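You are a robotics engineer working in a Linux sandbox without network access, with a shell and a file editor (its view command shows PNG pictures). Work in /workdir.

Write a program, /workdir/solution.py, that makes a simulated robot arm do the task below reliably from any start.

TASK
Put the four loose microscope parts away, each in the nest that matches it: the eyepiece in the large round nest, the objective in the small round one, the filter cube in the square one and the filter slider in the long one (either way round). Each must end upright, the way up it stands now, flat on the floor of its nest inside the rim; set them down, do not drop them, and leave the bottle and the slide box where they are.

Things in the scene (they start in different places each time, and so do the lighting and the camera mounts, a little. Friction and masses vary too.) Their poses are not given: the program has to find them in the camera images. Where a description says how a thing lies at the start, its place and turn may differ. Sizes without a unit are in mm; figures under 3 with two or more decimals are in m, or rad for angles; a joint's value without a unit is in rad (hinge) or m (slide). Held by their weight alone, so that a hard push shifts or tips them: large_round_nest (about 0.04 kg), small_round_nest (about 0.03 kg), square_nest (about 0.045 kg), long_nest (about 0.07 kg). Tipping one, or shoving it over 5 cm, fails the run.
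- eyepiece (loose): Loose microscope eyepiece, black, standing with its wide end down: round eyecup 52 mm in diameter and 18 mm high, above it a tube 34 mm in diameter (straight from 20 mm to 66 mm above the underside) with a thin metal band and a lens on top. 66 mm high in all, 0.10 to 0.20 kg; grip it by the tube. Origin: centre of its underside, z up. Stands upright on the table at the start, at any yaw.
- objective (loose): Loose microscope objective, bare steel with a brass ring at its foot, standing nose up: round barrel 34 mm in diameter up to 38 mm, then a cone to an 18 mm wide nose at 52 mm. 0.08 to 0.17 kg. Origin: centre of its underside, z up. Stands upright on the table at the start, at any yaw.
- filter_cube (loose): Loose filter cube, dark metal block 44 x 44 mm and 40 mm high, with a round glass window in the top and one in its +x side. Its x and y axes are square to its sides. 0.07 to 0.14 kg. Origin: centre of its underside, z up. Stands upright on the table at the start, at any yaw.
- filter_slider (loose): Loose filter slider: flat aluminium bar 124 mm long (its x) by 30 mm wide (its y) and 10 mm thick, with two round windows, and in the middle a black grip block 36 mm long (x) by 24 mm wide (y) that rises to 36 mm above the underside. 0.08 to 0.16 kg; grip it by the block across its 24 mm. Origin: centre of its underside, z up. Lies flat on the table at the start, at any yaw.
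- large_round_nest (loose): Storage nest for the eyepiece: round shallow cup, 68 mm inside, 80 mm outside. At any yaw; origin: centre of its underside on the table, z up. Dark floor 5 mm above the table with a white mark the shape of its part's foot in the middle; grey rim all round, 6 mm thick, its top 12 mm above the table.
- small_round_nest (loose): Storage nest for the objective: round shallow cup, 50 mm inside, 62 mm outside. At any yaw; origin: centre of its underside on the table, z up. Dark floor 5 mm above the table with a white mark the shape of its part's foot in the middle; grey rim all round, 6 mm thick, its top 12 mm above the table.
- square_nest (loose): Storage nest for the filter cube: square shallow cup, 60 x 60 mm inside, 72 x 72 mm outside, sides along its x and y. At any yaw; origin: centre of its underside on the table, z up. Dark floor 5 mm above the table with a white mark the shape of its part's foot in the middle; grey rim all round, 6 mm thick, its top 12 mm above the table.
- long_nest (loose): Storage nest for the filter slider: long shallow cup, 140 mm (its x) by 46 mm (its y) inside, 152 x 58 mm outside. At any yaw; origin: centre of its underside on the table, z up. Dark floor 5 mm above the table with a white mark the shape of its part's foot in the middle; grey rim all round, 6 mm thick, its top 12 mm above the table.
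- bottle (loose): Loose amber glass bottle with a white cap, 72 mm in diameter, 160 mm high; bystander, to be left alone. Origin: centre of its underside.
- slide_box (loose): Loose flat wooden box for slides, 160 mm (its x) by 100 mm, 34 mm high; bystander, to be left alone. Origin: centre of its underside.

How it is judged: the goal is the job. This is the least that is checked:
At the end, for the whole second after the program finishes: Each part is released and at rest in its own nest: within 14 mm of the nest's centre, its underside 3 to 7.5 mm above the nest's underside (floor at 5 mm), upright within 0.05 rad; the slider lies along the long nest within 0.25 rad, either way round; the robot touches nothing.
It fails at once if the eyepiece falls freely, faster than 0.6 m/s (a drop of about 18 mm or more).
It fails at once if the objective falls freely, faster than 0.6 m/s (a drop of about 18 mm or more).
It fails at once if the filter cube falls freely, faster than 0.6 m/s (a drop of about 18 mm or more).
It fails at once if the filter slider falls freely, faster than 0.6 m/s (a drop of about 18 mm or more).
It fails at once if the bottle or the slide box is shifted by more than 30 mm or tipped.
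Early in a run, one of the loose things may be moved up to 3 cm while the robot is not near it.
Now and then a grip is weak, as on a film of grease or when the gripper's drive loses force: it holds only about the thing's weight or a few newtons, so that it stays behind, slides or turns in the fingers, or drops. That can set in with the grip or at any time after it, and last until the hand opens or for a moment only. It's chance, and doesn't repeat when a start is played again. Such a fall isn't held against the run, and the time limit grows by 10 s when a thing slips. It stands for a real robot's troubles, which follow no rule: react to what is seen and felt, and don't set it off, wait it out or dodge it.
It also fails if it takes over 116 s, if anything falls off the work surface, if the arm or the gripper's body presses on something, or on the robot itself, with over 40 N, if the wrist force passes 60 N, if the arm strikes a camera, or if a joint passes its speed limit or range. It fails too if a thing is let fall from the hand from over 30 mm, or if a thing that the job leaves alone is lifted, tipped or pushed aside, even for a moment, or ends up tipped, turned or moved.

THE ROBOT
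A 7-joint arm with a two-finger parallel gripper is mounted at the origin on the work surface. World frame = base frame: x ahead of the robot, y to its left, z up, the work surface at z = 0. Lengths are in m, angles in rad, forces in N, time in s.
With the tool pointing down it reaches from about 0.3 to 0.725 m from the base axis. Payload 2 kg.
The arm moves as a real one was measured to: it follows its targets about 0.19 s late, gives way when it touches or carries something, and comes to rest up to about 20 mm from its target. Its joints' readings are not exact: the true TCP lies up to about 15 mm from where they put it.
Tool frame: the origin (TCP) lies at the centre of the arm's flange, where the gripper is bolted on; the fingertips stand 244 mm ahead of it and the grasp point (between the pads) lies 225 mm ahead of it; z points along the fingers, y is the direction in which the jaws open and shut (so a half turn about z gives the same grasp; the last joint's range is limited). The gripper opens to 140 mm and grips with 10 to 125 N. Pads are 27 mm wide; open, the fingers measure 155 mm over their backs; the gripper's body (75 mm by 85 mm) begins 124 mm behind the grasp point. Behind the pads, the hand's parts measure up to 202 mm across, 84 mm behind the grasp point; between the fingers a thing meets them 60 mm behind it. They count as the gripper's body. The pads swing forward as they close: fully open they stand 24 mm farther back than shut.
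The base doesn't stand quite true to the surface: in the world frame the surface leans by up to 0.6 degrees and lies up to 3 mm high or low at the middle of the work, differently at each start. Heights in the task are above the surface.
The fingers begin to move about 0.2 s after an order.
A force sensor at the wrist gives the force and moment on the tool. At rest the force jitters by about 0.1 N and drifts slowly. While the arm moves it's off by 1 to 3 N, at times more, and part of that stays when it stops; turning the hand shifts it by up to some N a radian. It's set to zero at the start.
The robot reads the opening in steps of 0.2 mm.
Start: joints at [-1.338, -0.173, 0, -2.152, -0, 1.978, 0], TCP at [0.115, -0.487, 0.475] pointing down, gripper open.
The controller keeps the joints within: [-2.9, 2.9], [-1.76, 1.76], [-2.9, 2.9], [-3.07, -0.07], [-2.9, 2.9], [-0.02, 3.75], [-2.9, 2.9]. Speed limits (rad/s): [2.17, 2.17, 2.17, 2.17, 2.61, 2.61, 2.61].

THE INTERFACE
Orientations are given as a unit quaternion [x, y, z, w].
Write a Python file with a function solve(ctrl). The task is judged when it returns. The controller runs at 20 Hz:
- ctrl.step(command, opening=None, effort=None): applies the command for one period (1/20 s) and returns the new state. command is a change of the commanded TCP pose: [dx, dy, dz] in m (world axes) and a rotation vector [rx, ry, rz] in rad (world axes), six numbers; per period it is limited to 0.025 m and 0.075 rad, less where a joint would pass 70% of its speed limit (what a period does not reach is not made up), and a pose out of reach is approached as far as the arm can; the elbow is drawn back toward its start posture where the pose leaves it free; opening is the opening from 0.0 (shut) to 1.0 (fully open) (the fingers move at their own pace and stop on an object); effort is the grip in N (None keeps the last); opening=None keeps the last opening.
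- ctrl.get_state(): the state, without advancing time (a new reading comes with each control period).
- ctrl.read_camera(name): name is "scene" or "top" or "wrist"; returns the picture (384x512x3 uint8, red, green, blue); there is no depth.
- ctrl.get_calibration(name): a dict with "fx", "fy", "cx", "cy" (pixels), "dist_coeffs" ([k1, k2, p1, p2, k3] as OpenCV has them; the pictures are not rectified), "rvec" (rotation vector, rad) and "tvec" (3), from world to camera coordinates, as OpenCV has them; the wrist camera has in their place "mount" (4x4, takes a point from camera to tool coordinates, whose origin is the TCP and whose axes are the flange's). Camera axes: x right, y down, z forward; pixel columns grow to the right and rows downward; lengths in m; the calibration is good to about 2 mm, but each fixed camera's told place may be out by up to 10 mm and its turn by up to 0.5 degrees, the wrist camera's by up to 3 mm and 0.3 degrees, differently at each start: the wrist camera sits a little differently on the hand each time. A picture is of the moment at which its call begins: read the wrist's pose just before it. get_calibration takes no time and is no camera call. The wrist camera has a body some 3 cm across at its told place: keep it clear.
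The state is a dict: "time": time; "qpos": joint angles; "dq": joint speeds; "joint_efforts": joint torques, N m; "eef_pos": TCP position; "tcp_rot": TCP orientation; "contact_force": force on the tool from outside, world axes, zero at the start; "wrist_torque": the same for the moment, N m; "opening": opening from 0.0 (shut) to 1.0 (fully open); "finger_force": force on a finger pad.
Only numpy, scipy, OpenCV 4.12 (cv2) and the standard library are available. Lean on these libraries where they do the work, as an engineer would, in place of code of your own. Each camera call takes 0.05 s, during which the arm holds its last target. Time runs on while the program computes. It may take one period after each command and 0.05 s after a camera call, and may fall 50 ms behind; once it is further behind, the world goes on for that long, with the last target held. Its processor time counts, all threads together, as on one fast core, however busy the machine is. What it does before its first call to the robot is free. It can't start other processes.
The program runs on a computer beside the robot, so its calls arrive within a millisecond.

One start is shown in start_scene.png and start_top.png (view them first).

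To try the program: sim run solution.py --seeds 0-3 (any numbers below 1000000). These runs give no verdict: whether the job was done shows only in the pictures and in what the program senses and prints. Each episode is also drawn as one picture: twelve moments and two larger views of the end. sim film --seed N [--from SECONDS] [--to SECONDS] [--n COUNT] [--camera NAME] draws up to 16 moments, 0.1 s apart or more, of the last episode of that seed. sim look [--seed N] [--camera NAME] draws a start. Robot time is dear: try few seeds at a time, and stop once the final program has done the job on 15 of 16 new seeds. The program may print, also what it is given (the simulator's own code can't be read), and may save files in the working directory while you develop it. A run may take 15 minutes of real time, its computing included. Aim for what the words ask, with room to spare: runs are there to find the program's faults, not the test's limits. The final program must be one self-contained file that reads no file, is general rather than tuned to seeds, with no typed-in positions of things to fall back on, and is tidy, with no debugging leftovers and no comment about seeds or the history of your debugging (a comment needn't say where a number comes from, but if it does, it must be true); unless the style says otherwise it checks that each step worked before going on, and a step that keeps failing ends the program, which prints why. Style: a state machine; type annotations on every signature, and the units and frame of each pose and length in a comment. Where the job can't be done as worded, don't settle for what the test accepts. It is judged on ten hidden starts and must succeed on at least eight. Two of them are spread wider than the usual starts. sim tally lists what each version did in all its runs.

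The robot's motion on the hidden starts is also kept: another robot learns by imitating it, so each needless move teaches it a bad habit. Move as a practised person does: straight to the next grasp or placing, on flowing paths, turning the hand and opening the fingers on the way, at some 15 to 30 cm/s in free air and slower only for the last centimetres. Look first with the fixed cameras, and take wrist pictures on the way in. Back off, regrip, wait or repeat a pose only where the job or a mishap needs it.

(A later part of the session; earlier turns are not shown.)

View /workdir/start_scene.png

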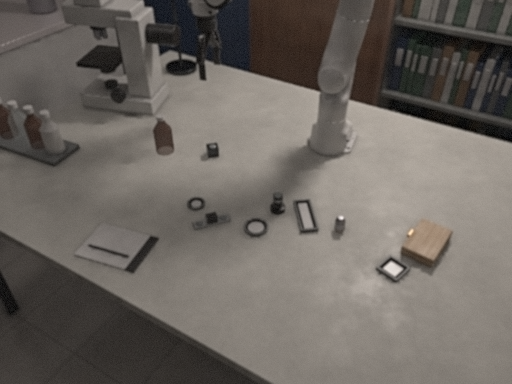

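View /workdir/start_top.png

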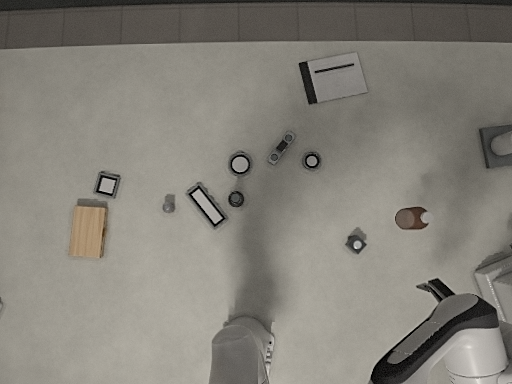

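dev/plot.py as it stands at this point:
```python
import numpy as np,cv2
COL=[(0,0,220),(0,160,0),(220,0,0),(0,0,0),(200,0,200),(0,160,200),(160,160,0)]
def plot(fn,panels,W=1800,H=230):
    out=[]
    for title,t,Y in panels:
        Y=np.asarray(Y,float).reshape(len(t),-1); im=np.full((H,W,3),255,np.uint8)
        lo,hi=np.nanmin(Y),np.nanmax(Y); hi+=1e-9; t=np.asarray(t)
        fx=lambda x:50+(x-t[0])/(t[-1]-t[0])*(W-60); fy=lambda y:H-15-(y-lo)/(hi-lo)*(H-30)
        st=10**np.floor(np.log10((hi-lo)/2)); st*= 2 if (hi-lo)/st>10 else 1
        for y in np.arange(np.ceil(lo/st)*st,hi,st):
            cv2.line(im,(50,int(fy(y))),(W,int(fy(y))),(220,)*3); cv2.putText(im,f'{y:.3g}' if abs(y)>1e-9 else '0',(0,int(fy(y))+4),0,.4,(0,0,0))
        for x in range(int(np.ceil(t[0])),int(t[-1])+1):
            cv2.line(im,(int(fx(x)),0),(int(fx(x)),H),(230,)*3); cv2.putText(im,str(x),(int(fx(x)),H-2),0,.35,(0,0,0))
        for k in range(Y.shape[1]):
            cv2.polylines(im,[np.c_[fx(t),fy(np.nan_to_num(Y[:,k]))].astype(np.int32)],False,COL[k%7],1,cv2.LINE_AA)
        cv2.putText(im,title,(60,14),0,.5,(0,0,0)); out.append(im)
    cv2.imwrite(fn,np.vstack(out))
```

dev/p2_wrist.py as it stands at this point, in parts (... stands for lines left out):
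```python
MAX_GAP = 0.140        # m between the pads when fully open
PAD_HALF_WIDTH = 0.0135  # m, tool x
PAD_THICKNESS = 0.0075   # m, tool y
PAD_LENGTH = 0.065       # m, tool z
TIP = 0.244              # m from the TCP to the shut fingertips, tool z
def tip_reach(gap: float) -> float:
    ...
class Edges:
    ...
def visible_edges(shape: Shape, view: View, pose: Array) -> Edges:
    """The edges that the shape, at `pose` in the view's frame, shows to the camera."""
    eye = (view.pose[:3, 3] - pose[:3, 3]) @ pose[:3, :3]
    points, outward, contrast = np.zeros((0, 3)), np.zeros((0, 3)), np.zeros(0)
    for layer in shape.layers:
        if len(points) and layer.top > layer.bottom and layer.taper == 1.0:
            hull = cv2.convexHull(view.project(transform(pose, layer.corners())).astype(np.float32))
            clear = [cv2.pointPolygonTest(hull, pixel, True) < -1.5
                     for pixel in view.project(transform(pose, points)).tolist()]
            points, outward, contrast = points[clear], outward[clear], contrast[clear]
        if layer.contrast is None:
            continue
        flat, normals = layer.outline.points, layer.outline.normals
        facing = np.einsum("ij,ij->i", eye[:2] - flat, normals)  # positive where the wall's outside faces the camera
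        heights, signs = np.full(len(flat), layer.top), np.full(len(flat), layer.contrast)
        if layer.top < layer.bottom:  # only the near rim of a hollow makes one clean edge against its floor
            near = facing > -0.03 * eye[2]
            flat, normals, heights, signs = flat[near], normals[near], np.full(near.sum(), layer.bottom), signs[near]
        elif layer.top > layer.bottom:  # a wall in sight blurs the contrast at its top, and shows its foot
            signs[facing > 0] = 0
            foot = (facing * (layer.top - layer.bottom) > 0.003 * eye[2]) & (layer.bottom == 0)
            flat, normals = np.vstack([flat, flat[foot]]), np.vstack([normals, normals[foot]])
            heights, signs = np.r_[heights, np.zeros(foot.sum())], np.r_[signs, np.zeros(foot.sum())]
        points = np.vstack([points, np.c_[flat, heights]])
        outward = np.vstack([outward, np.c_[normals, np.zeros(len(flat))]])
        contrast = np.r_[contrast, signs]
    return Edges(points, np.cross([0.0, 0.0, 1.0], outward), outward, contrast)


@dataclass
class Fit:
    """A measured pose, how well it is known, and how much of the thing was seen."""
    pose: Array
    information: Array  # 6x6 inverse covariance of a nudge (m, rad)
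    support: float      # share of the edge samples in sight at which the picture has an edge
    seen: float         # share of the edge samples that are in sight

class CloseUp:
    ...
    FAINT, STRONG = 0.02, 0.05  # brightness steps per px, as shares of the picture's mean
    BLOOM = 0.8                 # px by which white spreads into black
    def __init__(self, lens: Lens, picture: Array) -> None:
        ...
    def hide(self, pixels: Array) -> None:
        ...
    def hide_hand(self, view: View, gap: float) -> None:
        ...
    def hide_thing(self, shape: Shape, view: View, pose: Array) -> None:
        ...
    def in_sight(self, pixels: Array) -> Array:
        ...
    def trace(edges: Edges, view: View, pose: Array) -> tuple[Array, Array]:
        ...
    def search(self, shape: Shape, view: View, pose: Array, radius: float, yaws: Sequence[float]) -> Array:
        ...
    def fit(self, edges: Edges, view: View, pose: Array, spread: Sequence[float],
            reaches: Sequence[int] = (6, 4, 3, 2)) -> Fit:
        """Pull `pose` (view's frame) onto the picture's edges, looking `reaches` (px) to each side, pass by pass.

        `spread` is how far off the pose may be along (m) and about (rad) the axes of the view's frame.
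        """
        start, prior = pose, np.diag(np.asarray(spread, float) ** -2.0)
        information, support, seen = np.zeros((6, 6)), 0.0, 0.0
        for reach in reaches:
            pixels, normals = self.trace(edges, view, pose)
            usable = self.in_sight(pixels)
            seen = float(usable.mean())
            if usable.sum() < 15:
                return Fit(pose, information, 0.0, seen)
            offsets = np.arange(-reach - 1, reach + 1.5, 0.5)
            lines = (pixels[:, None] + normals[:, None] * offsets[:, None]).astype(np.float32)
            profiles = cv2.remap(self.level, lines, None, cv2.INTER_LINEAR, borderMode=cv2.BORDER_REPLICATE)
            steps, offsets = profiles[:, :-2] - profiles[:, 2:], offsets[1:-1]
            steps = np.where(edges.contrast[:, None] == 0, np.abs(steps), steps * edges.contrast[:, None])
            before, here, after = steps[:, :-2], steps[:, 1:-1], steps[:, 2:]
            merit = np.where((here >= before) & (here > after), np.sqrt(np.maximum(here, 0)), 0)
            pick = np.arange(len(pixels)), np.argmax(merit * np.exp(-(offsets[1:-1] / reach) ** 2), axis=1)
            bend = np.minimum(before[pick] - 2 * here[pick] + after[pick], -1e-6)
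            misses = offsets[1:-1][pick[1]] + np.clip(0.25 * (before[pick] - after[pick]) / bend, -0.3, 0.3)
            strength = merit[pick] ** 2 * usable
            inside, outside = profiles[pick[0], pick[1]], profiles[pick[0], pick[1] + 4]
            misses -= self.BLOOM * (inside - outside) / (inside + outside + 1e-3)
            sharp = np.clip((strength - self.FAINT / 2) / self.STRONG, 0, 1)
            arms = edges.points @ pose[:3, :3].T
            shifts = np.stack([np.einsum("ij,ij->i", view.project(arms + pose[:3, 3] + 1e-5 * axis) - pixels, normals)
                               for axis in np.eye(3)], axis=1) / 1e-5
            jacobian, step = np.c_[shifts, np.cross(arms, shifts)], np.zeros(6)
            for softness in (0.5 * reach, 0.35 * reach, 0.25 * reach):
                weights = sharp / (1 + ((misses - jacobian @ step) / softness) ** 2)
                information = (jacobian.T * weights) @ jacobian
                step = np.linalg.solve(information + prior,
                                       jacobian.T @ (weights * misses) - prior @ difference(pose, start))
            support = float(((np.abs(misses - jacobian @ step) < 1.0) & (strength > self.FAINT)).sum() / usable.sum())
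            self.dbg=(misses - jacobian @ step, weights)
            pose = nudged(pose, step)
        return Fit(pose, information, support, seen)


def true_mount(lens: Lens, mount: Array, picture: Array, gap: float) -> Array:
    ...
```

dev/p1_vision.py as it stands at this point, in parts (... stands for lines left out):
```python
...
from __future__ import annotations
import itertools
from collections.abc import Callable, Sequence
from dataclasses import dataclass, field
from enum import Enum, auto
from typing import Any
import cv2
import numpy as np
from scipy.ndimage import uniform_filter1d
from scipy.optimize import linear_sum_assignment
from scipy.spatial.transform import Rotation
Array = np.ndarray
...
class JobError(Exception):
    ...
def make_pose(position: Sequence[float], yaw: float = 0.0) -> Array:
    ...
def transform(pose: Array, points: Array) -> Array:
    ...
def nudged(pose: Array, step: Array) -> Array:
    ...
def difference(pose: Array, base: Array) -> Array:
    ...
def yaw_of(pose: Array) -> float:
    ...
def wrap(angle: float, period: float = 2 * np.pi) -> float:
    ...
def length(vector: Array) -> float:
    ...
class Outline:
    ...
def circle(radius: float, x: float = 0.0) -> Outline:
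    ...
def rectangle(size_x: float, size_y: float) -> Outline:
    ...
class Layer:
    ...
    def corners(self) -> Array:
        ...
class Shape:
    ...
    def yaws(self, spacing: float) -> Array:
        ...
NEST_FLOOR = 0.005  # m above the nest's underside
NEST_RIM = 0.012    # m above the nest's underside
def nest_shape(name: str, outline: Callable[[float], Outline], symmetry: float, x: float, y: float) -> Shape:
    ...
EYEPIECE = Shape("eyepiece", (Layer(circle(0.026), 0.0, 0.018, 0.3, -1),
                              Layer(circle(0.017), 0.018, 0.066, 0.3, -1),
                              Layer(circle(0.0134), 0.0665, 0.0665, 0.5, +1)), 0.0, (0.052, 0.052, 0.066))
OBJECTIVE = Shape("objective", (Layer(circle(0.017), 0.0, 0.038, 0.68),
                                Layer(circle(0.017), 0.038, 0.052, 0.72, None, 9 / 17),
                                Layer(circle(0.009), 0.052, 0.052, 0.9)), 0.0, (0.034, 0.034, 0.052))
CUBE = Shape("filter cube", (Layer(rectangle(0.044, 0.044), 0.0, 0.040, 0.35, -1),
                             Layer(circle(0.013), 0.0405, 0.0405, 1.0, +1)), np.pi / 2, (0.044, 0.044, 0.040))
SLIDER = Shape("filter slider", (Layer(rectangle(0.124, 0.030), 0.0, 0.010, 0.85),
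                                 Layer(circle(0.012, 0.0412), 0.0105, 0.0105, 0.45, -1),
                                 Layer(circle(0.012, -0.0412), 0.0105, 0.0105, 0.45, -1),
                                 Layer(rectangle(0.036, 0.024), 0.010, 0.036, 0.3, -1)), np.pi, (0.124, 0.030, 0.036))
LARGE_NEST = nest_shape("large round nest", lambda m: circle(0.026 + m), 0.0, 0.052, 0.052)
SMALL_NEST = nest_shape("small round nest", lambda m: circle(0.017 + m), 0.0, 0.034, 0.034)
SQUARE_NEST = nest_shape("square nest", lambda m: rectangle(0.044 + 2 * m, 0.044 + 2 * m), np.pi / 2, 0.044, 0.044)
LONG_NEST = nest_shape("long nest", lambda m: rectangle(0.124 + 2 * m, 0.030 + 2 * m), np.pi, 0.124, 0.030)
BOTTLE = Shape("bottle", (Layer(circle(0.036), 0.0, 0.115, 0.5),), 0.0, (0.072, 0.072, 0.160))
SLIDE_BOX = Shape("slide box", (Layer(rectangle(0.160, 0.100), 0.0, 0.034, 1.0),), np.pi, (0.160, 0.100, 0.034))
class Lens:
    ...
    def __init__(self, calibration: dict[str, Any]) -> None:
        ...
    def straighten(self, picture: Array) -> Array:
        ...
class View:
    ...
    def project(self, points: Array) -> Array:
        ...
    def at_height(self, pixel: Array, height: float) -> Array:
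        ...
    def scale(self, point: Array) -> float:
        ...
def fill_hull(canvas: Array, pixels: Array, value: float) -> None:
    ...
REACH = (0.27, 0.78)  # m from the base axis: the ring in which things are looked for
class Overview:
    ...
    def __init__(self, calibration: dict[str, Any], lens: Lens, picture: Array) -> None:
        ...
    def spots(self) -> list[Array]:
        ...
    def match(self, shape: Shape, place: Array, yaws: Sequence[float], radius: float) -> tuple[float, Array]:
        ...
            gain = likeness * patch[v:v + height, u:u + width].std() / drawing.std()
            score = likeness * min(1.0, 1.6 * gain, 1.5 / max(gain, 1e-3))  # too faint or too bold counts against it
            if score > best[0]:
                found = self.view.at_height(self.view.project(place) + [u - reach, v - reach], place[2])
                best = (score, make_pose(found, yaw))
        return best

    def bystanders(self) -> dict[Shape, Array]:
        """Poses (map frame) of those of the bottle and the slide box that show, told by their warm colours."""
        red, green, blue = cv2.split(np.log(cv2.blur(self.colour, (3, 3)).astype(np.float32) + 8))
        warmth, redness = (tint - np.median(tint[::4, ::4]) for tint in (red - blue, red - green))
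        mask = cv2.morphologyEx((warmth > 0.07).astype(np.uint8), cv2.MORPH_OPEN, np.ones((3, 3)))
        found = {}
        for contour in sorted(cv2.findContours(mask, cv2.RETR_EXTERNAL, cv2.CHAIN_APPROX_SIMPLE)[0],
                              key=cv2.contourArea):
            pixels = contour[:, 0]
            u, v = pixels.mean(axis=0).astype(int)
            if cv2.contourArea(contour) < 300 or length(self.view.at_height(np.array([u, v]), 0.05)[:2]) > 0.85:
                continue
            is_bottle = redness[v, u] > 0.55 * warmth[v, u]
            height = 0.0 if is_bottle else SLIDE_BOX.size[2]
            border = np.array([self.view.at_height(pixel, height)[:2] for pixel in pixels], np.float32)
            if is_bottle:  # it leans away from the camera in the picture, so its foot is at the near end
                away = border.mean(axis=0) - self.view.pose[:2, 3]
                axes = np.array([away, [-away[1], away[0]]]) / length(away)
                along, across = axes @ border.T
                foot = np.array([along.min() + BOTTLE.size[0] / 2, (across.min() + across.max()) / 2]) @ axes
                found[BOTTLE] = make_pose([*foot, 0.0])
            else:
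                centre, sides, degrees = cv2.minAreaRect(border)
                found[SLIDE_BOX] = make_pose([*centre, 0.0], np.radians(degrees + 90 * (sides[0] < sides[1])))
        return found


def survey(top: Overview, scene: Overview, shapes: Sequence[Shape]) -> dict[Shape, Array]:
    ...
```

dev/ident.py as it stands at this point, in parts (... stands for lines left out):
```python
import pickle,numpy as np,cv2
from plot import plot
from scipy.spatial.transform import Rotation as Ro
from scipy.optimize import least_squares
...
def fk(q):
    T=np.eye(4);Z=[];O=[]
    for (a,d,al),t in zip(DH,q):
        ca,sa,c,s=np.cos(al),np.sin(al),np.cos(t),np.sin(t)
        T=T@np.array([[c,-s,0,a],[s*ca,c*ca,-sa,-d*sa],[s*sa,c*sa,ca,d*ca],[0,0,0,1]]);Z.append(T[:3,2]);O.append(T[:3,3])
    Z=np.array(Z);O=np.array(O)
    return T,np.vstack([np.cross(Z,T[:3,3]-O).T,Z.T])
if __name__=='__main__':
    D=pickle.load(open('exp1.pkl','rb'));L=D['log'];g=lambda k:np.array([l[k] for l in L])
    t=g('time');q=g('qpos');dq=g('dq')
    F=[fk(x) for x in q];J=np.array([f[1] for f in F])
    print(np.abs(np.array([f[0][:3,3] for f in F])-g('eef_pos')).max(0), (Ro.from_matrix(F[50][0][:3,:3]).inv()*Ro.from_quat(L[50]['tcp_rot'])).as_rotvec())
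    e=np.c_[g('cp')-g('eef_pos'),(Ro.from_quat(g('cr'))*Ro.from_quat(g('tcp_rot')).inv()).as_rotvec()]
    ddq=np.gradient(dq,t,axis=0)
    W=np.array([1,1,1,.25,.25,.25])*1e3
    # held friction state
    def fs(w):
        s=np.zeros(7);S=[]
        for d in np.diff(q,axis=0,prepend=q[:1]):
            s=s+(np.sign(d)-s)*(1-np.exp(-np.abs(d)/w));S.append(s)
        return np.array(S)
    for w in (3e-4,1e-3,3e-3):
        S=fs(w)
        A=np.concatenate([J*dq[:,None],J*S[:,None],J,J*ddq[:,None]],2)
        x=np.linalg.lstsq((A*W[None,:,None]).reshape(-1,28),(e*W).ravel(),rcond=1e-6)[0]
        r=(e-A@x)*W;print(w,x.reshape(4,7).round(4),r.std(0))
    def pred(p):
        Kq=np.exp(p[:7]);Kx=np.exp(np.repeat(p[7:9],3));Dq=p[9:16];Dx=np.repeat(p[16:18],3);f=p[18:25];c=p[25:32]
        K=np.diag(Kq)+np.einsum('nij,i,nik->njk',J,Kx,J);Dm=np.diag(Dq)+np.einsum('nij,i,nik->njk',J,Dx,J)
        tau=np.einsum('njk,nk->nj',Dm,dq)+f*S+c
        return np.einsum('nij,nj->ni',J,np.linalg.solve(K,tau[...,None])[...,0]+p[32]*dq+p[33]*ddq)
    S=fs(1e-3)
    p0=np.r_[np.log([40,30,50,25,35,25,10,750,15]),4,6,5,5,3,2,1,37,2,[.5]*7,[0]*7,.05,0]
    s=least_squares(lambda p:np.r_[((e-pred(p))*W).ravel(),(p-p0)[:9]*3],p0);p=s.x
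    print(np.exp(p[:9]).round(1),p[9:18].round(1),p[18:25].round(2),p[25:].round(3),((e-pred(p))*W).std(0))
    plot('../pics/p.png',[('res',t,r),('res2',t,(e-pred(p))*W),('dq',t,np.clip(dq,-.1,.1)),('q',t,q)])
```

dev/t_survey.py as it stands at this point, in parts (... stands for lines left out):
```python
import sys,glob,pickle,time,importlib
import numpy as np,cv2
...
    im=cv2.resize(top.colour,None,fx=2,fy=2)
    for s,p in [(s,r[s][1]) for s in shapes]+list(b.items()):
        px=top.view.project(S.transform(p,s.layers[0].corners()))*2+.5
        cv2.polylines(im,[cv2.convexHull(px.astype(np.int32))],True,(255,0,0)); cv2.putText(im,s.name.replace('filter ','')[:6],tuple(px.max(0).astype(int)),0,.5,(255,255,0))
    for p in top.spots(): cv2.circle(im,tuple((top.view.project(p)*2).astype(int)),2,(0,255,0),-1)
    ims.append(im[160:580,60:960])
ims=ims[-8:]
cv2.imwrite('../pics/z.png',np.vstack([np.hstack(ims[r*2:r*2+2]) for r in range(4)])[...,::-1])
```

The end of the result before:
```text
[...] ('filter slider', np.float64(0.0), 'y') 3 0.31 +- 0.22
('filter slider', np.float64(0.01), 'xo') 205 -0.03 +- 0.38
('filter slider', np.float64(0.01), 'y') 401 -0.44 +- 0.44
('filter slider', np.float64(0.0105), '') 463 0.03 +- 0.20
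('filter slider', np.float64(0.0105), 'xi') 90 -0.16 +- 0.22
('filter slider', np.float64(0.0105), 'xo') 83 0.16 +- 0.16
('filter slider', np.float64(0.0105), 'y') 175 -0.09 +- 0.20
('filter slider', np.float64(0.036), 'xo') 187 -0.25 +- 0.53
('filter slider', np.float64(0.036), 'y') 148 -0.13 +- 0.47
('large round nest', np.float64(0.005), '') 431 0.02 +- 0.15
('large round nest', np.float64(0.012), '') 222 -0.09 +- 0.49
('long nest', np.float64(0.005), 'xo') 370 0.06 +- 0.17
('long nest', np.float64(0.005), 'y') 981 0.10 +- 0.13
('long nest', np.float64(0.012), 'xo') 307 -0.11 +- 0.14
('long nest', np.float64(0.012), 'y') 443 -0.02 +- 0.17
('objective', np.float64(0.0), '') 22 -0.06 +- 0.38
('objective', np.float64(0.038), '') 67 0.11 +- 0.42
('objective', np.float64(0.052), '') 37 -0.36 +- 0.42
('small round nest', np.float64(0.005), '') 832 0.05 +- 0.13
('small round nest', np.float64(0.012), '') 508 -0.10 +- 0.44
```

```bash
cd /workdir/dev; python3 - <<'E'
s=open('p2_wrist.py').read()
s=s.replace("            self.dbg=(misses - jacobian @ step, weights)\n","")
s=s.replace("    information: Array  # 6x6 inverse covariance of a nudge (m, rad)\n","").replace("A measured pose, how well it is known, and how much","A measured pose, in the frame of the view it was measured in, and how much")
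s=s.replace("information, support, seen = np.zeros((6, 6)), 0.0, 0.0","support = seen = 0.0").replace("Fit(pose, information, ","Fit(pose, ")
s=s.replace('''                information = (jacobian.T * weights) @ jacobian
                step = np.linalg.solve(information + prior,''','''                step = np.linalg.solve((jacobian.T * weights) @ jacobian + prior,''')
open('p2_wrist.py','w').write(s)
s=open('p1_vision.py').read()
s=s.replace('''    def bystanders(self) -> dict[Shape, Array]:
        """Poses (map frame) of those of the bottle and the slide box that show, told by their warm colours."""''','''    def bystanders(self) -> dict[Shape, tuple[Array, float]]:
        """Pose (map frame) and area (px) of the bottle and the slide box where they show, told by their colours."""''')
s=s.replace('''            pixels = contour[:, 0]
''','''            pixels, area = contour[:, 0], cv2.contourArea(contour)
''').replace("if cv2.contourArea(contour) < 300","if area < 200").replace("found[BOTTLE] = make_pose([*foot, 0.0])","found[BOTTLE] = (make_pose([*foot, 0.0]), area)").replace("found[SLIDE_BOX] = make_pose([*centre, 0.0], np.radians(degrees + 90 * (sides[0] < sides[1])))","found[SLIDE_BOX] = (make_pose([*centre, 0.0], np.radians(degrees + 90 * (sides[0] < sides[1]))), area)")
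open('p1_vision.py','w').write(s)
E
cat > p3_motion.py <<'E'

# ------------------------------------------------------------------------------------------------------ the arm
# A "station" is where the hand is when it points straight down: [x, y, z] of the shut fingertips (m, world frame)
# and the yaw of the tool's x axis (rad, not wrapped).

PERIOD = 0.05       # s
GRIP_FORCE = 40.0   # N
FINGER_SPEED = 0.11  # m/s of gap
DOWN = np.diag([1.0, -1.0, -1.0, 1.0])


def tool_pose(station: Array) -> Array:
    """Pose of the tool (world frame) at a station."""
    return make_pose(station[:3] + [0, 0, TIP], station[3]) @ DOWN


class Arm:
    """Makes the fingertips follow stations in spite of the arm's lag, sag and friction."""
    LAG = 0.105             # s, each of the two stages that model the lag
    GAIN, RATE = 0.5, 3.0   # feedback on the fingertips' place: proportional, and integral (1/s)
    TURN_RATE = 2.0         # 1/s, integral feedback on the hand's attitude

    def __init__(self, ctrl: Any) -> None:
        self.ctrl = ctrl
        self.read(ctrl.get_state())
        self.commanded = self.pose.copy()                   # tool pose the controller holds, world frame
        self.target = np.r_[self.tips, yaw_of(self.pose)]   # last station asked for
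        self.lagged = np.array([self.target, self.target])  # the second is the station it should be at by now
        self.trim = np.zeros(6)                             # integral feedback: m and rad, world axes
        self.error = np.zeros(6)                            # expected less measured: m and rad, world axes
        self.wanted_gap = self.ordered_gap = self.gap       # m
        self.updated = self.time

    def read(self, state: dict[str, Any]) -> None:
        self.time = float(state["time"])
        self.pose = make_pose(state["eef_pos"])  # tool, world frame
        self.pose[:3, :3] = Rotation.from_quat(state["tcp_rot"]).as_matrix()
        self.tips = self.pose[:3, 3] + TIP * self.pose[:3, 2]  # m, world frame
        self.gap = state["opening"] * MAX_GAP                  # m
        self.force = np.array(state["contact_force"])          # N, world axes
        self.squeeze = float(state["finger_force"])            # N

    def step(self, station: Array, touching: bool = False) -> None:
        """Head for a station for one period; while `touching` something, the feedback does not build up."""
        elapsed, self.updated = min(self.time - self.updated, 0.3), self.time
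        for _ in range(round(elapsed / 0.01)):
            self.lagged += (np.array([self.target, self.lagged[0]]) - self.lagged) * 0.01 / self.LAG
        expected = self.lagged[1]
        if not touching:
            self.error = np.r_[expected[:3] - self.tips, difference(tool_pose(expected), self.pose)[3:]]
            speed = length((self.lagged[0] - expected)[:3]) / self.LAG
            calm = 1 / (1 + (speed / 0.15) ** 2)  # errors at speed come from drag and say little about the rest
            self.trim += calm * elapsed * np.repeat([self.RATE, self.TURN_RATE], 3) * self.error
            limits = np.repeat([0.025, 0.05], 3)
            self.trim = np.clip(self.trim, -limits, limits)
        self.target = station.copy()
        wanted = nudged(tool_pose(station), np.r_[np.zeros(3), self.trim[3:]])
        wanted[:3, 3] = station[:3] + self.trim[:3] + self.GAIN * self.error[:3] - TIP * wanted[:3, 2]
        command = difference(wanted, self.commanded)
        command[:3] *= min(1.0, 0.024 / (length(command[:3]) + 1e-9))
        command[3:] *= min(1.0, 0.074 / (length(command[3:]) + 1e-9))
        self.commanded = nudged(self.commanded, command)
        most = FINGER_SPEED * max(elapsed, PERIOD)
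        self.ordered_gap += float(np.clip(self.wanted_gap - self.ordered_gap, -most, most))
        self.read(self.ctrl.step(command, self.ordered_gap / MAX_GAP, GRIP_FORCE))

    def open_to(self, gap: float) -> None:
        """Let the fingers open from where they really are to `gap` (m)."""
        self.wanted_gap, self.ordered_gap = gap, max(self.ordered_gap, self.gap)

    def picture(self, camera: str) -> Array:
        picture = self.ctrl.read_camera(camera)
        self.read(self.ctrl.get_state())
        return picture


# -------------------------------------------------------------------------------------------------------- paths

CRUISE_SPEED = 0.27  # m/s
LIFT_SPEED = 0.17    # m/s
CREEP_SPEED = 0.025  # m/s
TURN_SPEED = 0.95    # rad/s
BLEND = 0.035        # m of extra height that rounding off a corner uses up
WRIST_RANGE = 2.3    # rad the hand may be turned from pointing its x axis away from the base
INNER_RADIUS = 0.34  # m from the base axis that paths keep outside of


def discs(shape: Shape, pose: Array) -> Array:
    """Upright cylinders that cover a thing; rows of x, y, radius and top (m, the pose's frame)."""
    x, y, height = shape.size
    if not shape.symmetry:
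        return np.array([[pose[0, 3], pose[1, 3], x / 2, pose[2, 3] + height]])
    counts = np.ceil(np.array([x, y]) / 0.025).astype(int)
    cell = np.array([x, y]) / counts
    centres = (np.indices(counts).reshape(2, -1).T + 0.5) * cell - [x / 2, y / 2]
    tops = transform(pose, np.c_[centres, np.full(len(centres), height)])
    return np.c_[tops[:, :2], np.full(len(tops), length(cell) / 2), tops[:, 2]]


def hand_boxes(gap: float, load: Shape | None = None, hang: float = 0.0) -> Array:
    """Boxes that cover the hand; rows of half size along tool x and y, and height above the fingertips (m).

    The hand is at `gap` (m), and the underside of its `load`, if any, is `hang` (m) below the fingertips.
    """
    boxes = [(PAD_HALF_WIDTH, gap / 2 + PAD_THICKNESS, 0.0), (0.02, gap / 2 + 0.031, 0.055),
             (0.025, max(gap / 2 + 0.031, 0.07), 0.09), (0.038, 0.065, 0.135), (0.1, 0.065, 0.2)]
    return np.array(boxes + ([(load.size[0] / 2, load.size[1] / 2, -hang)] if load else []))


def side_gaps(stations: Array, boxes: Array, obstacles: Array) -> Array:
    """Level distance (m) from each box of the hand to each obstacle disc, by station, box and disc."""
    dx, dy = (obstacles[:, axis] - stations[:, axis, None] for axis in (0, 1))
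    cos, sin = np.cos(stations[:, 3:]), np.sin(stations[:, 3:])
    along = np.abs(dx * cos + dy * sin)[:, None] - boxes[:, :1]
    across = np.abs(dy * cos - dx * sin)[:, None] - boxes[:, 1:2]
    return np.hypot(np.maximum(along, 0), np.maximum(across, 0)) - obstacles[:, 2]


def clearance(stations: Array, boxes: Array, obstacles: Array) -> Array:
    """Least level distance (m), by station, between the hand and the obstacles that reach up to it."""
    level = stations[:, 2, None, None] + boxes[:, 2:] < obstacles[:, 3] + 0.006
    return np.where(level, side_gaps(stations, boxes, obstacles), 1.0).min(axis=(1, 2))


def arch(start: Array, goal: Array, boxes: Array, obstacles: Array, rise: float, fall: float) -> Array:
    """Stations from above `start` to above `goal`: as straight and as low as the base and the obstacles allow.

    The arch begins at height `rise` or more and ends at height `fall` or more (m, world frame).
    """
    share = np.linspace(0, 1, 33)
    stations = start + np.outer(share, goal - start)
    radii = np.linalg.norm(stations[:, :2], axis=1)
    inner = min(INNER_RADIUS, radii[0], radii[-1])
    middle = stations[16, :2] / radii[16]
    stations[:, :2] += np.outer(4 * share * (1 - share), middle) * max(0.0, inner - radii.min())
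    ends = np.minimum(share, 1 - share) * length((goal - start)[:2])
    near = side_gaps(stations, boxes, obstacles) < np.minimum(0.02 + 0.4 * ends, 0.05)[:, None, None]
    heights = np.where(near, obstacles[:, 3] - boxes[:, 2:] + 0.025, -1.0).max(axis=(1, 2))
    heights[[0, -1]] = np.maximum(heights[[0, -1]], (rise, fall))
    for first, last in itertools.combinations(range(0, len(share), 2), 2):  # pull it taut over the high points
        span = slice(first, last + 1)
        heights[span] = np.maximum(heights[span], np.linspace(heights[first], heights[last], last - first + 1))
    stations[:, 2] = heights
    return stations


class Move:
    """A smooth run up, across and down to a goal station; the goal may shift and the pace ease on the way."""
    TICK = 0.01  # s between samples

    def __init__(self, start: Array, across: Array, goal: Array, overrun: float = 0.0) -> None:
        """`across` holds the stations between the two upright legs; it creeps on for `overrun` (m) below the goal."""
        down = np.linspace(across[-1], goal, 16)
        stations = np.vstack([start, across, down[1:], goal - [0, 0, overrun, 0]])
        speeds = np.r_[LIFT_SPEED, np.full(len(across) - 1, CRUISE_SPEED),
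                       np.minimum(CREEP_SPEED + 2.5 * np.abs(down[:-1, 2] - goal[2]), LIFT_SPEED), CREEP_SPEED]
        legs = np.diff(stations, axis=0)
        durations = np.maximum(np.linalg.norm(legs[:, :3], axis=1) / speeds, np.abs(legs[:, 3]) / TURN_SPEED)
        times = 0.28 + np.r_[0, np.cumsum(durations + 1e-6)]
        self.times = np.arange(0, times[-1] + 0.28, self.TICK)
        samples = np.stack([np.interp(self.times, times, column) for column in stations.T], axis=1)
        self.samples = uniform_filter1d(uniform_filter1d(samples, 35, 0, mode="nearest"), 21, 0, mode="nearest")
        self.lifted_at, self.arrives_at = times[1], times[len(across)]  # s on the move's own clock
        self.planned, self.goal = goal.copy(), goal.copy()
        self.shift = np.zeros((2, 4))  # the goal's shift through two smoothing stages
        self.clock, self.pace, self.wanted_pace = 0.05, 1.0, 1.0

    @property
    def finished(self) -> bool:
        return self.clock >= self.times[-1] - 0.1

    @property
    def pending(self) -> Array:
        """The part of the goal's shift (m and rad, as a station) that the run has not yet taken up."""
        return self.goal - self.planned - self.shift[1]

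    def advance(self, seconds: float) -> Array:
        """The station to head for `seconds` later."""
        for _ in range(round(seconds / 0.005)):
            self.pace += (self.wanted_pace - self.pace) * 0.005 / 0.08
            self.clock += self.pace * 0.005
            if self.clock > self.lifted_at:
                self.shift += (np.array([self.goal - self.planned, self.shift[0]]) - self.shift) * 0.005 / 0.1
        return np.array([np.interp(self.clock, self.times, column) for column in self.samples.T]) + self.shift[1]

E
cat > p4_job.py <<'E'

# ------------------------------------------------------------------------------------------------------ the job

@dataclass(eq=False)
class Thing:
    """What is known of one thing on the table."""
    shape: Shape
    mapped: Array | None            # pose in the map frame; None once the robot has moved it
    measured: Array | None = None   # pose in the world frame, from the wrist camera
    area: float = 0.0               # px it covered in the first top picture (bystanders only)


@dataclass(eq=False)
class Errand:
    """One part to put away."""
    part: Shape
    nest: Shape
    width: float        # m between the pads when they hold it
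    grip_height: float  # m from its underside up to the fingertips
    grip_turn: float    # rad between hand yaws that give the same grip; 0 if any will do
    tries: int = 0
    done: bool = False


class State(Enum):
    SURVEY = auto()
    CHOOSE = auto()
    REACH = auto()
    GRIP = auto()
    CARRY = auto()
    SET_DOWN = auto()
    RELEASE = auto()
    FIND = auto()
    LEAVE = auto()
    DONE = auto()


APPROACH_PLAY = 0.036  # m by which the fingers are wider than a part as they come down round it
RELEASE_PLAY = 0.026   # m by which they open to let go of it
TOUCH_FORCE = 3.5      # N
CRASH_FORCE = 15.0     # N
MAX_TRIES = 5


class Job:
    """The state machine; each state is a method that returns the next state."""

    def __init__(self, ctrl: Any) -> None:
        self.calibrations = {name: ctrl.get_calibration(name) for name in ("top", "scene", "wrist")}
        self.lenses = {name: Lens(calibration) for name, calibration in self.calibrations.items()}
        self.arm = Arm(ctrl)
        self.hand_view = View(self.lenses["wrist"], np.array(self.calibrations["wrist"]["mount"]))  # tool frame
        self.errands = [Errand(EYEPIECE, LARGE_NEST, 0.034, 0.028, 0.0),
                        Errand(OBJECTIVE, SMALL_NEST, 0.034, 0.015, 0.0),
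                        Errand(CUBE, SQUARE_NEST, 0.044, 0.015, np.pi / 2),
                        Errand(SLIDER, LONG_NEST, 0.024, 0.017, np.pi)]
        self.errand = self.errands[0]
        self.things: dict[Shape, Thing] = {}
        self.offsets: dict[Shape, tuple[Array, Array]] = {}  # place (m, map frame), and world less map there (m)
        self.grip_yaw = 0.0              # rad, world frame
        self.in_hand = np.eye(4)         # pose of the held part, tool frame
        self.as_gripped = np.eye(4)      # the same just after gripping it
        self.doubts = 0                  # pictures in a row that did not show the held part where it was
        self.last_held = np.eye(4)       # pose (world frame) at which the part was last seen in the hand
        self.beside: Shape | None = None  # the part that stands between the open fingers

    def run(self) -> None:
        handlers = {State.SURVEY: self.survey, State.CHOOSE: self.choose, State.REACH: self.reach,
                    State.GRIP: self.grip, State.CARRY: self.carry, State.SET_DOWN: self.set_down,
                    State.RELEASE: self.release, State.FIND: self.find, State.LEAVE: self.leave}
        state = State.SURVEY
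        while state is not State.DONE:
            state = handlers[state]()

    def say(self, message: str) -> None:
        print(f"{self.arm.time:5.1f} s  {message}")

    # ---- what is where

    def where(self, shape: Shape) -> Array:
        """Best guess at a thing's pose (world frame)."""
        thing = self.things[shape]
        if thing.measured is not None:
            return thing.measured
        return nudged(thing.mapped, np.r_[self.offset_at(thing.mapped[:3, 3]), np.zeros(3)])

    def offset_at(self, place: Array) -> Array:
        """World less map frame (m) near a place (m), from the things that both cameras have seen."""
        total, weight = np.zeros(3), 0.2
        for known, offset in self.offsets.values():
            closeness = np.exp(-(length((known - place)[:2]) / 0.35) ** 2)
            total, weight = total + closeness * offset, weight + closeness
        return total / weight

    def obstacles(self, *but: Shape) -> Array:
        """Discs (world frame) that cover every thing but those named."""
        return np.vstack([discs(shape, self.where(shape)) for shape in self.things if shape not in but])

    def overview(self, camera: str) -> Overview:
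        return Overview(self.calibrations[camera], self.lenses[camera], self.arm.picture(camera))

    def notice_moves(self) -> None:
        """Follow anything that the top camera clearly shows to have been moved."""
        top = self.overview("top")
        bystanders = top.bystanders()
        for shape, thing in self.things.items():
            if thing.measured is not None:
                continue
            if thing.area:
                pose, area = bystanders.get(shape, (thing.mapped, 0.0))
                clear = 0.85 < area / thing.area < 1.2
            else:
                score, pose = top.match(shape, thing.mapped[:3, 3], [yaw_of(thing.mapped)], 0.035)
                clear = score > 0.8
            if clear and 0.012 < length((pose - thing.mapped)[:3, 3]) < 0.045:
                self.say(f"the {shape.name} has been moved")
                thing.mapped = pose

    def close_up(self) -> tuple[CloseUp, Array]:
        """A wrist picture with the hand blanked out, and the tool's pose (world frame) when it was taken."""
        tool, gap = self.arm.pose, self.arm.gap
        picture = CloseUp(self.hand_view.lens, self.arm.picture("wrist"))
        picture.hide_hand(self.hand_view, gap)
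        return picture, tool

    def world_view(self, tool: Array) -> View:
        return View(self.hand_view.lens, tool @ self.hand_view.pose)

    def in_view(self, shape: Shape) -> bool:
        """Whether a thing should be inside the wrist picture now."""
        u, v = self.world_view(self.arm.pose).project(self.where(shape)[:3, 3])
        return 30 < u < 482 and 30 < v < 354

    def sight(self, shape: Shape, picture: CloseUp, tool: Array, known: bool, radius: float = 0.055,
              any_yaw: bool = False) -> bool:
        """Measure a standing thing in a wrist picture; unless it is `known`, search `radius` (m) round for it."""
        view, guess, thing = self.world_view(tool), self.where(shape), self.things[shape]
        edges = visible_edges(shape, view, guess)
        if known:
            fit = picture.fit(edges, view, guess, (0.004, 0.004, 0.002, 0.01, 0.01, 0.03))
        else:
            yaws = yaw_of(guess) + (shape.yaws(0.12) if any_yaw else np.zeros(1))
            rough = picture.search(shape, view, guess, radius, yaws)
            fit = picture.fit(visible_edges(shape, view, rough), view, rough, (0.02, 0.02, 0.01, 0.01, 0.01, 0.1))
        place = fit.pose[:3, 3]
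        if fit.support < (0.55 if known else 0.65) or fit.seen < (0.25 if known else 0.55):
            return False
        if thing.mapped is not None:
            rivals = [length((self.where(other)[:3, 3] - place)[:2]) for other in self.things if other is not shape]
            if not known and min(rivals) < min(0.035, length((guess[:3, 3] - place)[:2])):
                return False
            self.offsets[shape] = (thing.mapped[:3, 3], place - thing.mapped[:3, 3])
        thing.measured = make_pose(place, yaw_of(fit.pose))
        return True

    def check_hold(self, picture: CloseUp, tool: Array) -> bool:
        """Measure the held part and blank it out of the picture; false if it has moved in the fingers."""
        part = self.errand.part
        fit = picture.fit(visible_edges(part, self.hand_view, self.in_hand), self.hand_view, self.in_hand,
                          (0.003, 0.0005, 0.003, 0.003, 0.03, 0.005), (8, 5, 3, 2))
        self.doubts = 0 if fit.support > 0.5 else self.doubts + 1
        if not self.doubts:
            self.in_hand, self.last_held = fit.pose, tool @ fit.pose
        picture.hide_thing(part, self.hand_view, self.in_hand)
        moved = difference(self.in_hand, self.as_gripped)
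        return self.doubts < 2 and length(moved[:3]) < 0.007 and length(moved[3:]) < 0.12

    # ---- choosing stations

    def stations_at(self, pose: Array, turn: float, height: float) -> Array:
        """All stations `height` (m) above a pose (world frame) that are turned from it by multiples of `turn` (rad)."""
        bearing = np.arctan2(pose[1, 3], pose[0, 3])
        yaws = (yaw_of(pose) if turn else self.arm.target[3]) + (turn or np.pi / 12) * np.arange(-24, 25)
        yaws = yaws[np.abs(yaws - bearing) < WRIST_RANGE]
        return np.c_[np.tile(pose[:3, 3] + [0, 0, height], (len(yaws), 1)), yaws]

    @staticmethod
    def effort(starts: Array, goals: Array) -> Array:
        """Rough time (s) from each start station to each goal station, with a dislike of turning the hand."""
        legs = goals[None] - starts[:, None]
        turn = np.abs(legs[..., 3])
        twist = goals[:, 3] - np.arctan2(goals[:, 1], goals[:, 0])
        return (np.maximum(np.linalg.norm(legs[..., :2], axis=2) / CRUISE_SPEED, turn / TURN_SPEED)
                + 0.3 * turn + 0.08 * twist ** 2)

    def crowding(self, stations: Array, gap: float, errand: Errand) -> Array:
        """Penalty (s), by station, for bringing the hand at `gap` (m) close to things other than the errand's."""
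        room = clearance(stations, hand_boxes(gap), self.obstacles(errand.part, errand.nest))
        return 6.0 * np.maximum(1 - room / 0.035, 0) ** 2

    def placings(self, errand: Errand) -> tuple[Array, Array]:
        """The stations at which the part would stand in its nest, and their penalties (s)."""
        stations = self.stations_at(self.where(errand.nest), errand.grip_turn, NEST_FLOOR + errand.grip_height)
        return stations, self.crowding(stations, errand.width + RELEASE_PLAY, errand)

    def best_grip(self, errand: Errand) -> tuple[float, float]:
        """Cost (s) of running an errand now, and the hand's yaw (rad, world frame) to grip at."""
        grips = self.stations_at(self.where(errand.part), errand.grip_turn, errand.grip_height)
        placings, penalties = self.placings(errand)
        costs = (self.effort(self.arm.target[None], grips)[0] + self.crowding(grips, errand.width + APPROACH_PLAY, errand)
                 + (self.effort(grips, placings) + penalties).min(axis=1))
        return float(costs.min()), float(grips[costs.argmin(), 3])

    def tour(self, errands: Sequence[Errand]) -> float:
        """Travel time (s) from the first errand's nest through all the other errands, in the order given."""
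        stops = [self.where(shape)[:2, 3] for errand in errands for shape in (errand.part, errand.nest)][1:]
        return float(np.linalg.norm(np.diff(stops, axis=0), axis=1).sum()) / CRUISE_SPEED

    def grip_station(self) -> Array:
        """The station at which to close on the part."""
        pose, turn = self.where(self.errand.part), self.errand.grip_turn
        yaw = self.grip_yaw + (wrap(yaw_of(pose) - self.grip_yaw, turn) if turn else 0.0)
        return np.r_[pose[:3, 3] + [0, 0, self.errand.grip_height], yaw]

    def station_for(self, place: Array, yaw: float) -> Array:
        """The station, at `yaw` (rad), that brings the held part's underside to `place` (m, world frame)."""
        return np.r_[place - (tool_pose(np.r_[0.0, 0.0, 0.0, yaw]) @ self.in_hand)[:3, 3], yaw]

    def nest_station(self, yaw: float) -> Array:
        """The station, near `yaw` (rad), at which the held part stands in the middle of its nest."""
        nest, turn = self.where(self.errand.nest), self.errand.grip_turn
        if turn:
            yaw += wrap(yaw_of(nest) - yaw - yaw_of(DOWN @ self.in_hand), turn)
        return self.station_for(nest[:3, 3] + [0, 0, NEST_FLOOR], yaw)

    def clear_height(self) -> float:
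        """Height (m, world frame) at which the open fingers may leave sideways."""
        if self.beside is None:
            return float(self.arm.target[2])
        return max(self.arm.target[2], self.where(self.beside)[2, 3] + self.beside.size[2] + BLEND)

    # ---- moving

    def drive(self, move: Move, look: bool = False) -> None:
        """Follow a move for one period, and a little further if a picture is about to hold the arm's target."""
        ahead = PERIOD / 2 if look else 0.0
        self.arm.step(move.advance(min(self.arm.time + PERIOD + ahead - move.driven_to, 2 * PERIOD)))
        move.driven_to = self.arm.time + ahead

    def funnel(self, move: Move, mouth: float, play: float, sighted: bool) -> None:
        """Ease the descent so that the hand passes height `mouth` (m, world frame) within `play` (m) of its line."""
        above = self.arm.target[2] - mouth
        if above < -0.004 or move.clock < move.arrives_at - 0.1:
            move.wanted_pace = 1.0
        elif sighted:
            miss = length((self.arm.error[:3] + move.pending[:3])[:2])
            move.wanted_pace = float(np.clip(2.0 - 1.5 * miss / (play + 0.4 * max(above, 0.0)), 0.0, 1.0))
        else:
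            move.wanted_pace = float(np.clip(above / 0.02 - 1.0, 0.0, 1.0))

    def travel(self, goal: Array) -> None:
        """Take the empty hand to a station well above the table."""
        start = self.arm.target
        across = arch(start, goal, hand_boxes(self.arm.wanted_gap), self.obstacles(), self.clear_height(), goal[2])
        move, self.beside = Move(start, across, across[-1]), None
        while not move.finished:
            self.drive(move)

    def lower(self, move: Move, aim: Callable[[CloseUp, Array], bool], rescuing: bool) -> State:
        """Carry the part along a move until it is felt to stand; `aim` refines the goal from each wrist picture."""
        arm, errand = self.arm, self.errand
        sighted, forces, stalled = False, [arm.force[2]], 0.0
        for tick in itertools.count():
            self.drive(move, look := tick % 3 == 2)
            if arm.gap < errand.width - 0.006:
                self.say(f"the {errand.part.name} has left the fingers")
                return State.FIND
            above = arm.tips[2] - move.goal[2]
            landing = rescuing or (move.clock > move.arrives_at and above < 0.018)
            push = arm.force[2] - np.median(forces[-12:])
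            if landing and push > TOUCH_FORCE or move.finished and above < -0.006:
                return State.RELEASE
            if push > CRASH_FORCE:
                return State.RELEASE
            forces.append(arm.force[2])
            if look:
                picture, tool = self.close_up()
                if not self.check_hold(picture, tool) and not landing:
                    self.say(f"the {errand.part.name} is slipping")
                    return State.SET_DOWN
                if above > 0.006:
                    sighted = aim(picture, tool) or sighted
            self.funnel(move, move.goal[2] + 0.012, 0.003 + 0.002 * stalled, sighted or rescuing)
            stalled += PERIOD * (move.wanted_pace < 0.2 or move.finished)
            if stalled > 2.0:
                self.say(f"could not bring the {errand.part.name} down as planned")
                return State.RELEASE if move.finished else State.SET_DOWN

    # ---- the states

    def survey(self) -> State:
        """Find everything with the fixed cameras, and correct the wrist camera's mount."""
        self.hand_view.pose = true_mount(self.hand_view.lens, self.hand_view.pose, self.arm.picture("wrist"), self.arm.gap)
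        shapes = [shape for errand in self.errands for shape in (errand.part, errand.nest)]
        for _ in range(3):
            scene, top = self.overview("scene"), self.overview("top")
            self.things = {shape: Thing(shape, pose) for shape, pose in survey(top, scene, shapes).items()}
            self.things |= {shape: Thing(shape, pose, area=area) for shape, (pose, area) in top.bystanders().items()}
            missing = [shape.name for shape in (*shapes, BOTTLE, SLIDE_BOX) if shape not in self.things]
            if not missing:
                self.arm.step(self.arm.target)
                return State.CHOOSE
        raise JobError(f"the fixed cameras do not show the {', '.join(missing)}")

    def choose(self) -> State:
        """Pick the errand that begins the shortest uncrowded round of those that are left."""
        left = [errand for errand in self.errands if not errand.done]
        if not left:
            return State.LEAVE
        grips = {errand: self.best_grip(errand) for errand in left}
        self.errand = min(itertools.permutations(left), key=lambda order: grips[order[0]][0] + self.tour(order))[0]
        self.grip_yaw = grips[self.errand][1]
        return State.REACH

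    def reach(self) -> State:
        """Bring the open fingers down round the part, steering by the wrist camera."""
        arm, errand, part = self.arm, self.errand, self.errand.part
        errand.tries += 1
        if errand.tries > MAX_TRIES:
            raise JobError(f"the {part.name} is still not in its nest after {MAX_TRIES} tries")
        start, goal, gap = arm.target, self.grip_station(), errand.width + APPROACH_PLAY
        mouth = part.size[2] - errand.grip_height + 0.008  # m above the goal at which the fingers are level with it
        sighted = self.beside is part and length((goal - start)[:2]) < 0.012 and abs(goal[3] - start[3]) < 0.2
        if sighted:
            across = np.array([start, np.r_[goal[:2], start[2], goal[3]]])
        else:
            across = arch(start, goal, hand_boxes(gap), self.obstacles(), self.clear_height(), goal[2] + mouth + BLEND + 0.01)
        move, stalled, rest = Move(start, across, goal), 0.0, arm.force[2]
        for tick in itertools.count():
            if move.clock > move.lifted_at - 0.2:
                arm.wanted_gap = gap
            above = arm.target[2] - move.goal[2]
            self.drive(move, look := tick % 3 == 2 and above > 0.008 and self.in_view(part)
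                       and move.clock > move.arrives_at - 1.2)
            if look:
                picture, tool = self.close_up()
                if (sighted and self.sight(part, picture, tool, True)
                        or above > mouth and self.sight(part, picture, tool, False, 0.055 + 0.05 * stalled, stalled > 0.4)):
                    sighted, move.goal = True, self.grip_station()
            self.funnel(move, move.goal[2] + mouth, 0.006 + 0.002 * stalled, sighted)
            stalled += PERIOD * (move.wanted_pace < 0.2)
            self.beside = part if above < mouth else None
            if stalled > 1.5 or arm.force[2] - rest > CRASH_FORCE / 2:
                self.say(f"could not get the fingers round the {part.name}")
                self.last_held = self.where(part)
                return State.FIND
            if move.clock > move.arrives_at and above < 0.004 and length(move.pending[:3]) < 0.003:
                self.move = move
                return State.GRIP

    def grip(self) -> State:
        """Close the fingers, and check the hold by their gap and force and by the wrist camera."""
        arm, errand = self.arm, self.errand
        arm.wanted_gap, deadline, before = 0.0, arm.time + 1.6, MAX_GAP
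        self.drive(self.move)
        self.notice_moves()
        while arm.time < deadline and not (arm.squeeze > 0.6 * GRIP_FORCE and before - arm.gap < 0.0005):
            before = arm.gap
            arm.step(self.move.advance(PERIOD), touching=arm.gap < errand.width + 0.004)
        self.last_held = self.where(errand.part)
        self.things[errand.part].mapped = None
        if abs(arm.gap - errand.width) > 0.004:
            self.say(f"the fingers closed to {arm.gap * 1000:.0f} mm on the {errand.part.name}")
            return State.FIND
        picture, tool = self.close_up()
        guess = np.linalg.inv(tool) @ self.last_held
        guess[1, 3] = 0.0  # the jaws have centred it
        fit = picture.fit(visible_edges(errand.part, self.hand_view, guess), self.hand_view, guess,
                          (0.003, 0.002, 0.0015, 0.01, 0.01, 0.05))
        self.in_hand = self.as_gripped = fit.pose if fit.support > 0.5 else guess
        self.doubts = 0
        return State.CARRY

    def carry(self) -> State:
        """Take the part to its nest and lower it onto the floor."""
        arm, errand, start = self.arm, self.errand, self.arm.target
        stations, penalties = self.placings(errand)
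        yaw = stations[np.argmin(self.effort(start[None], stations)[0] + penalties), 3]
        goal = self.nest_station(yaw)
        boxes = hand_boxes(errand.width, errand.part, self.in_hand[2, 3] - TIP)
        across = arch(start, goal, boxes, self.obstacles(errand.part), start[2] + BLEND + 0.005, goal[2] + BLEND + 0.015)
        move, known = Move(start, across, goal, overrun=0.012), False

        def aim(picture: CloseUp, tool: Array) -> bool:
            nonlocal known
            if self.in_view(errand.nest):
                known = (known and self.sight(errand.nest, picture, tool, True)
                         or self.sight(errand.nest, picture, tool, False) or known)
            move.goal = self.nest_station(yaw)
            return known

        return self.lower(move, aim, rescuing=False)

    def set_down(self) -> State:
        raise JobError("set down")

    def find(self) -> State:
        raise JobError("find")

    def release(self) -> State:
        """Take the load off the part, open the fingers, and check where it stands."""
        arm, errand, part = self.arm, self.errand, self.errand.part
        station = np.r_[arm.target[:2], arm.tips[2], arm.target[3]]
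        arm.lagged[:, 2] = station[2]
        self.things[part].measured = arm.pose @ self.in_hand
        arm.open_to(errand.width + RELEASE_PLAY)
        deadline = arm.time + 1.5
        while arm.gap < arm.wanted_gap - 0.008:
            if arm.time > deadline:
                raise JobError(f"the fingers do not let go of the {part.name}")
            arm.step(station, touching=True)
        self.beside = part
        seen = self.sight(part, *self.close_up(), True)
        offset = np.linalg.inv(self.where(errand.nest)) @ self.where(part)
        self.say(f"{part.name} seen {seen} offset {(offset[:3, 3] * 1000).round(1)} {wrap(yaw_of(offset), np.pi / 2):.3f}")
        errand.done = True
        return State.CHOOSE

    def leave(self) -> State:
        """Lift the hand clear of the last part."""
        self.travel(np.r_[self.arm.target[:2], self.clear_height(), self.arm.target[3]])
        self.say("all four parts are in their nests")
        return State.DONE


def solve(ctrl: Any) -> None:
    """Do the job, or print why it could not be done."""
    try:
        Job(ctrl).run()
    except JobError as error:
        print(f"stopped: {error}")
E
python3 - <<'E'
s=open('/workdir/dev/p3_motion.py').read()
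s=s.replace("        self.clock, self.pace, self.wanted_pace = 0.05, 1.0, 1.0\n","        self.clock, self.pace, self.wanted_pace = 0.05, 1.0, 1.0\n        self.driven_to = 0.0  # s, the robot's time up to which it has been followed\n")
open('/workdir/dev/p3_motion.py','w').write(s)
E
cat > logger.py <<'E'

# ---- development logging
import pickle as _pk, time as _tm, traceback as _tb, zlib as _z
_solve=solve
class _Rec:
    def __init__(s,c): s.c=c; s.log=[]; s.pics=[]; s.fits=[]; s.cal={}; s.job=None; s.ev=[]
    def get_calibration(s,n): s.cal[n]=s.c.get_calibration(n); return s.cal[n]
    def get_state(s): return s.c.get_state()
    def read_camera(s,n):
        st=s.c.get_state(); p=s.c.read_camera(n); s.pics.append((n,st,p)); return p
    def step(s,*a):
        st=s.c.step(*a); arm=s.job.arm
        s.log.append(dict(st,target=arm.target.copy(),error=arm.error.copy(),trim=arm.trim.copy(),cmd=np.array(a[0]),og=a[1])); return st
def solve(ctrl):
    r=_Rec(ctrl)
    oi=Job.__init__
    def init(self,c): r.job=self; oi(self,c)
    Job.__init__=init
    of=CloseUp.fit
    def fit(self,e,v,p,*a,**k):
        f=of(self,e,v,p,*a,**k); r.fits.append(dict(pic=len(r.pics)-1,pose=f.pose,guess=p,support=f.support,seen=f.seen,px=v.project(transform(f.pose,e.points)),hand=v is r.job.hand_view)); return f
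    CloseUp.fit=fit
    for n in [x.name.lower() for x in State if x is not State.DONE]:
        def mk(n,o):
            def w(self): r.ev.append((self.arm.time,n,self.errand.part.name,len(r.pics))); return o(self)
            return w
        setattr(Job,n,mk(n,getattr(Job,n)))
    try: _solve(r)
    except Exception: print(_tb.format_exc()[-900:])
    finally:
        h='%04x'%(_z.crc32(np.array(r.cal['top']['tvec']).tobytes())&0xffff); print('log',h)
        _pk.dump(dict(log=r.log,pics=r.pics,fits=r.fits,cal=r.cal,ev=r.ev,mount=r.job.hand_view.pose),open(f'/workdir/dev/logs/{h}.pkl','wb'))
E
mkdir -p logs; cat > build.sh <<'E'
cd /workdir/dev; cat p1_vision.py p2_wrist.py p3_motion.py p4_job.py > ../solution.py; cat ../solution.py logger.py $1 > logged.py
E
cat > show.py <<'E'
import sys,pickle,numpy as np,cv2
from plot import plot
from scipy.spatial.transform import Rotation as Ro
np.set_printoptions(precision=1,suppress=True,linewidth=200)
D=pickle.load(open(f'logs/{sys.argv[1]}.pkl','rb'));L=D['log']
t0,t1=(float(sys.argv[2]),float(sys.argv[3])) if len(sys.argv)>2 else (0,999)
L=[l for l in L if t0<=l['time']<=t1];g=lambda k:np.array([l[k] for l in L]);t=g('time')
tip=g('eef_pos')+Ro.from_quat(g('tcp_rot')).apply([0,0,.244]);v=np.gradient(tip,t,axis=0)
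print([(round(e[0],2),e[1]) for e in D['ev']]);print('gaps',[(round(a,2),round(b,2)) for a,b in zip(t,np.diff(t)) if b>.11])
plot('../pics/p.png',[('z mm',t,np.c_[tip[:,2],g('target')[:,2]]*1e3),('speed xy,z',t,np.c_[np.hypot(v[:,0],v[:,1]),v[:,2]]),('err mm',t,g('error')[:,:3]*1e3),('rot err deg',t,np.degrees(g('error')[:,3:])),('trim',t,g('trim')[:,:3]*1e3),('F',t,g('contact_force')),('gap,ordered,force',t,np.c_[g('opening')*140,g('og')*140,g('finger_force')])])
if len(sys.argv)>4:
  for f in D['fits']:
    T=D['pics'][f['pic']][1]['time']
    if t0<=T<=t1:
        R=f['pose'][:3,:3]; R=np.diag([1,-1,-1])@R if f['hand'] else R
        print(f"{T:.2f} pic{f['pic']}",'hand ' if f['hand'] else 'world',f['pose'][:3,3]*1e3,Ro.from_matrix(R).as_euler('zyx',degrees=True),f"sup {f['support']:.2f} seen {f['seen']:.2f}")
E
cat > pics.py <<'E'
import sys,pickle,numpy as np,cv2
sys.path.insert(0,'..');import solution as S
D=pickle.load(open(f'logs/{sys.argv[1]}.pkl','rb'));t0,t1=float(sys.argv[2]),float(sys.argv[3]);L=S.Lens(D['cal']['wrist'])
I=[i for i,p in enumerate(D['pics']) if p[0]=='wrist' and t0<=p[1]['time']<=t1]
if len(I)>20: I=[I[int(k)] for k in np.linspace(0,len(I)-1,20)]
ims=[]
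for i in I:
    im=cv2.convertScaleAbs(L.straighten(D['pics'][i][2]),alpha=1.3);txt=f"{D['pics'][i][1]['time']:.2f}"
    for f in D['fits']:
        if f['pic']==i:
            txt+=f" {f['support']:.2f}"
            for u in f['px']: cv2.circle(im,tuple(np.round(u).astype(int)),0,(0,255,0) if f['hand'] else (255,0,0))
    im=im[70:360,70:430].copy();cv2.putText(im,txt,(3,14),0,.5,(255,255,0));ims.append(im)
while len(ims)%5: ims.append(ims[0]*0)
cv2.imwrite('../pics/z.png',np.vstack([np.hstack(ims[k:k+5]) for k in range(0,len(ims),5)])[...,::-1])
E
sh build.sh; cd ..; sim run dev/logged.py --seeds 0
```

```text
seed 0: stopped at 31.30 s: the program stopped with an error, or used up its computing time (31.3 s, 0.5 s of it while the program computed)
  peaks (forces smoothed over 0.04 s; joint_speed as a share of its limit): {'wrist_N': 12.25, 'joint_speed': 0.41}
  printed:
    Traceback (most recent call last):
      File "/workdir/dev/logged.py", line 1159, in solve
        _pk.dump(dict(log=r.log,pics=r.pics,fits=r.fits,cal=r.cal,ev=r.ev,mount=r.job.hand_view.pose),open(f'/workdir/dev/logs/{h}.pkl','wb'))
        ~~~~~~~~^^^^^^^^^^^^^^^^^^^^^^^^^^^^^^^^^^^^^^^^^^^^^^^^^^^^^^^^^^^^^^^^^^^^^^^^^^^^^^^^^^^^^^^^^^^^^^^^^^^^^^^^^^^^^^^^^^^^^^^^^^^^^^
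    OSError: [Errno 27] File too large
      8.1 s  eyepiece seen True offset [ 0.8 -0.4  1.8] -0.014
     16.4 s  filter slider seen True offset [-1.9 -2.6  1.6] -0.000
     23.4 s  objective seen False offset [-3.2 -0.2  3.9] 0.002
     30.6 s  filter cube seen True offset [1.1 0.5 0.8] -0.022
     31.3 s  all four parts are in their nests
    log 42e8
seed 0 drawn, picture: /workdir/pics/film_10_0.png
1 run
```

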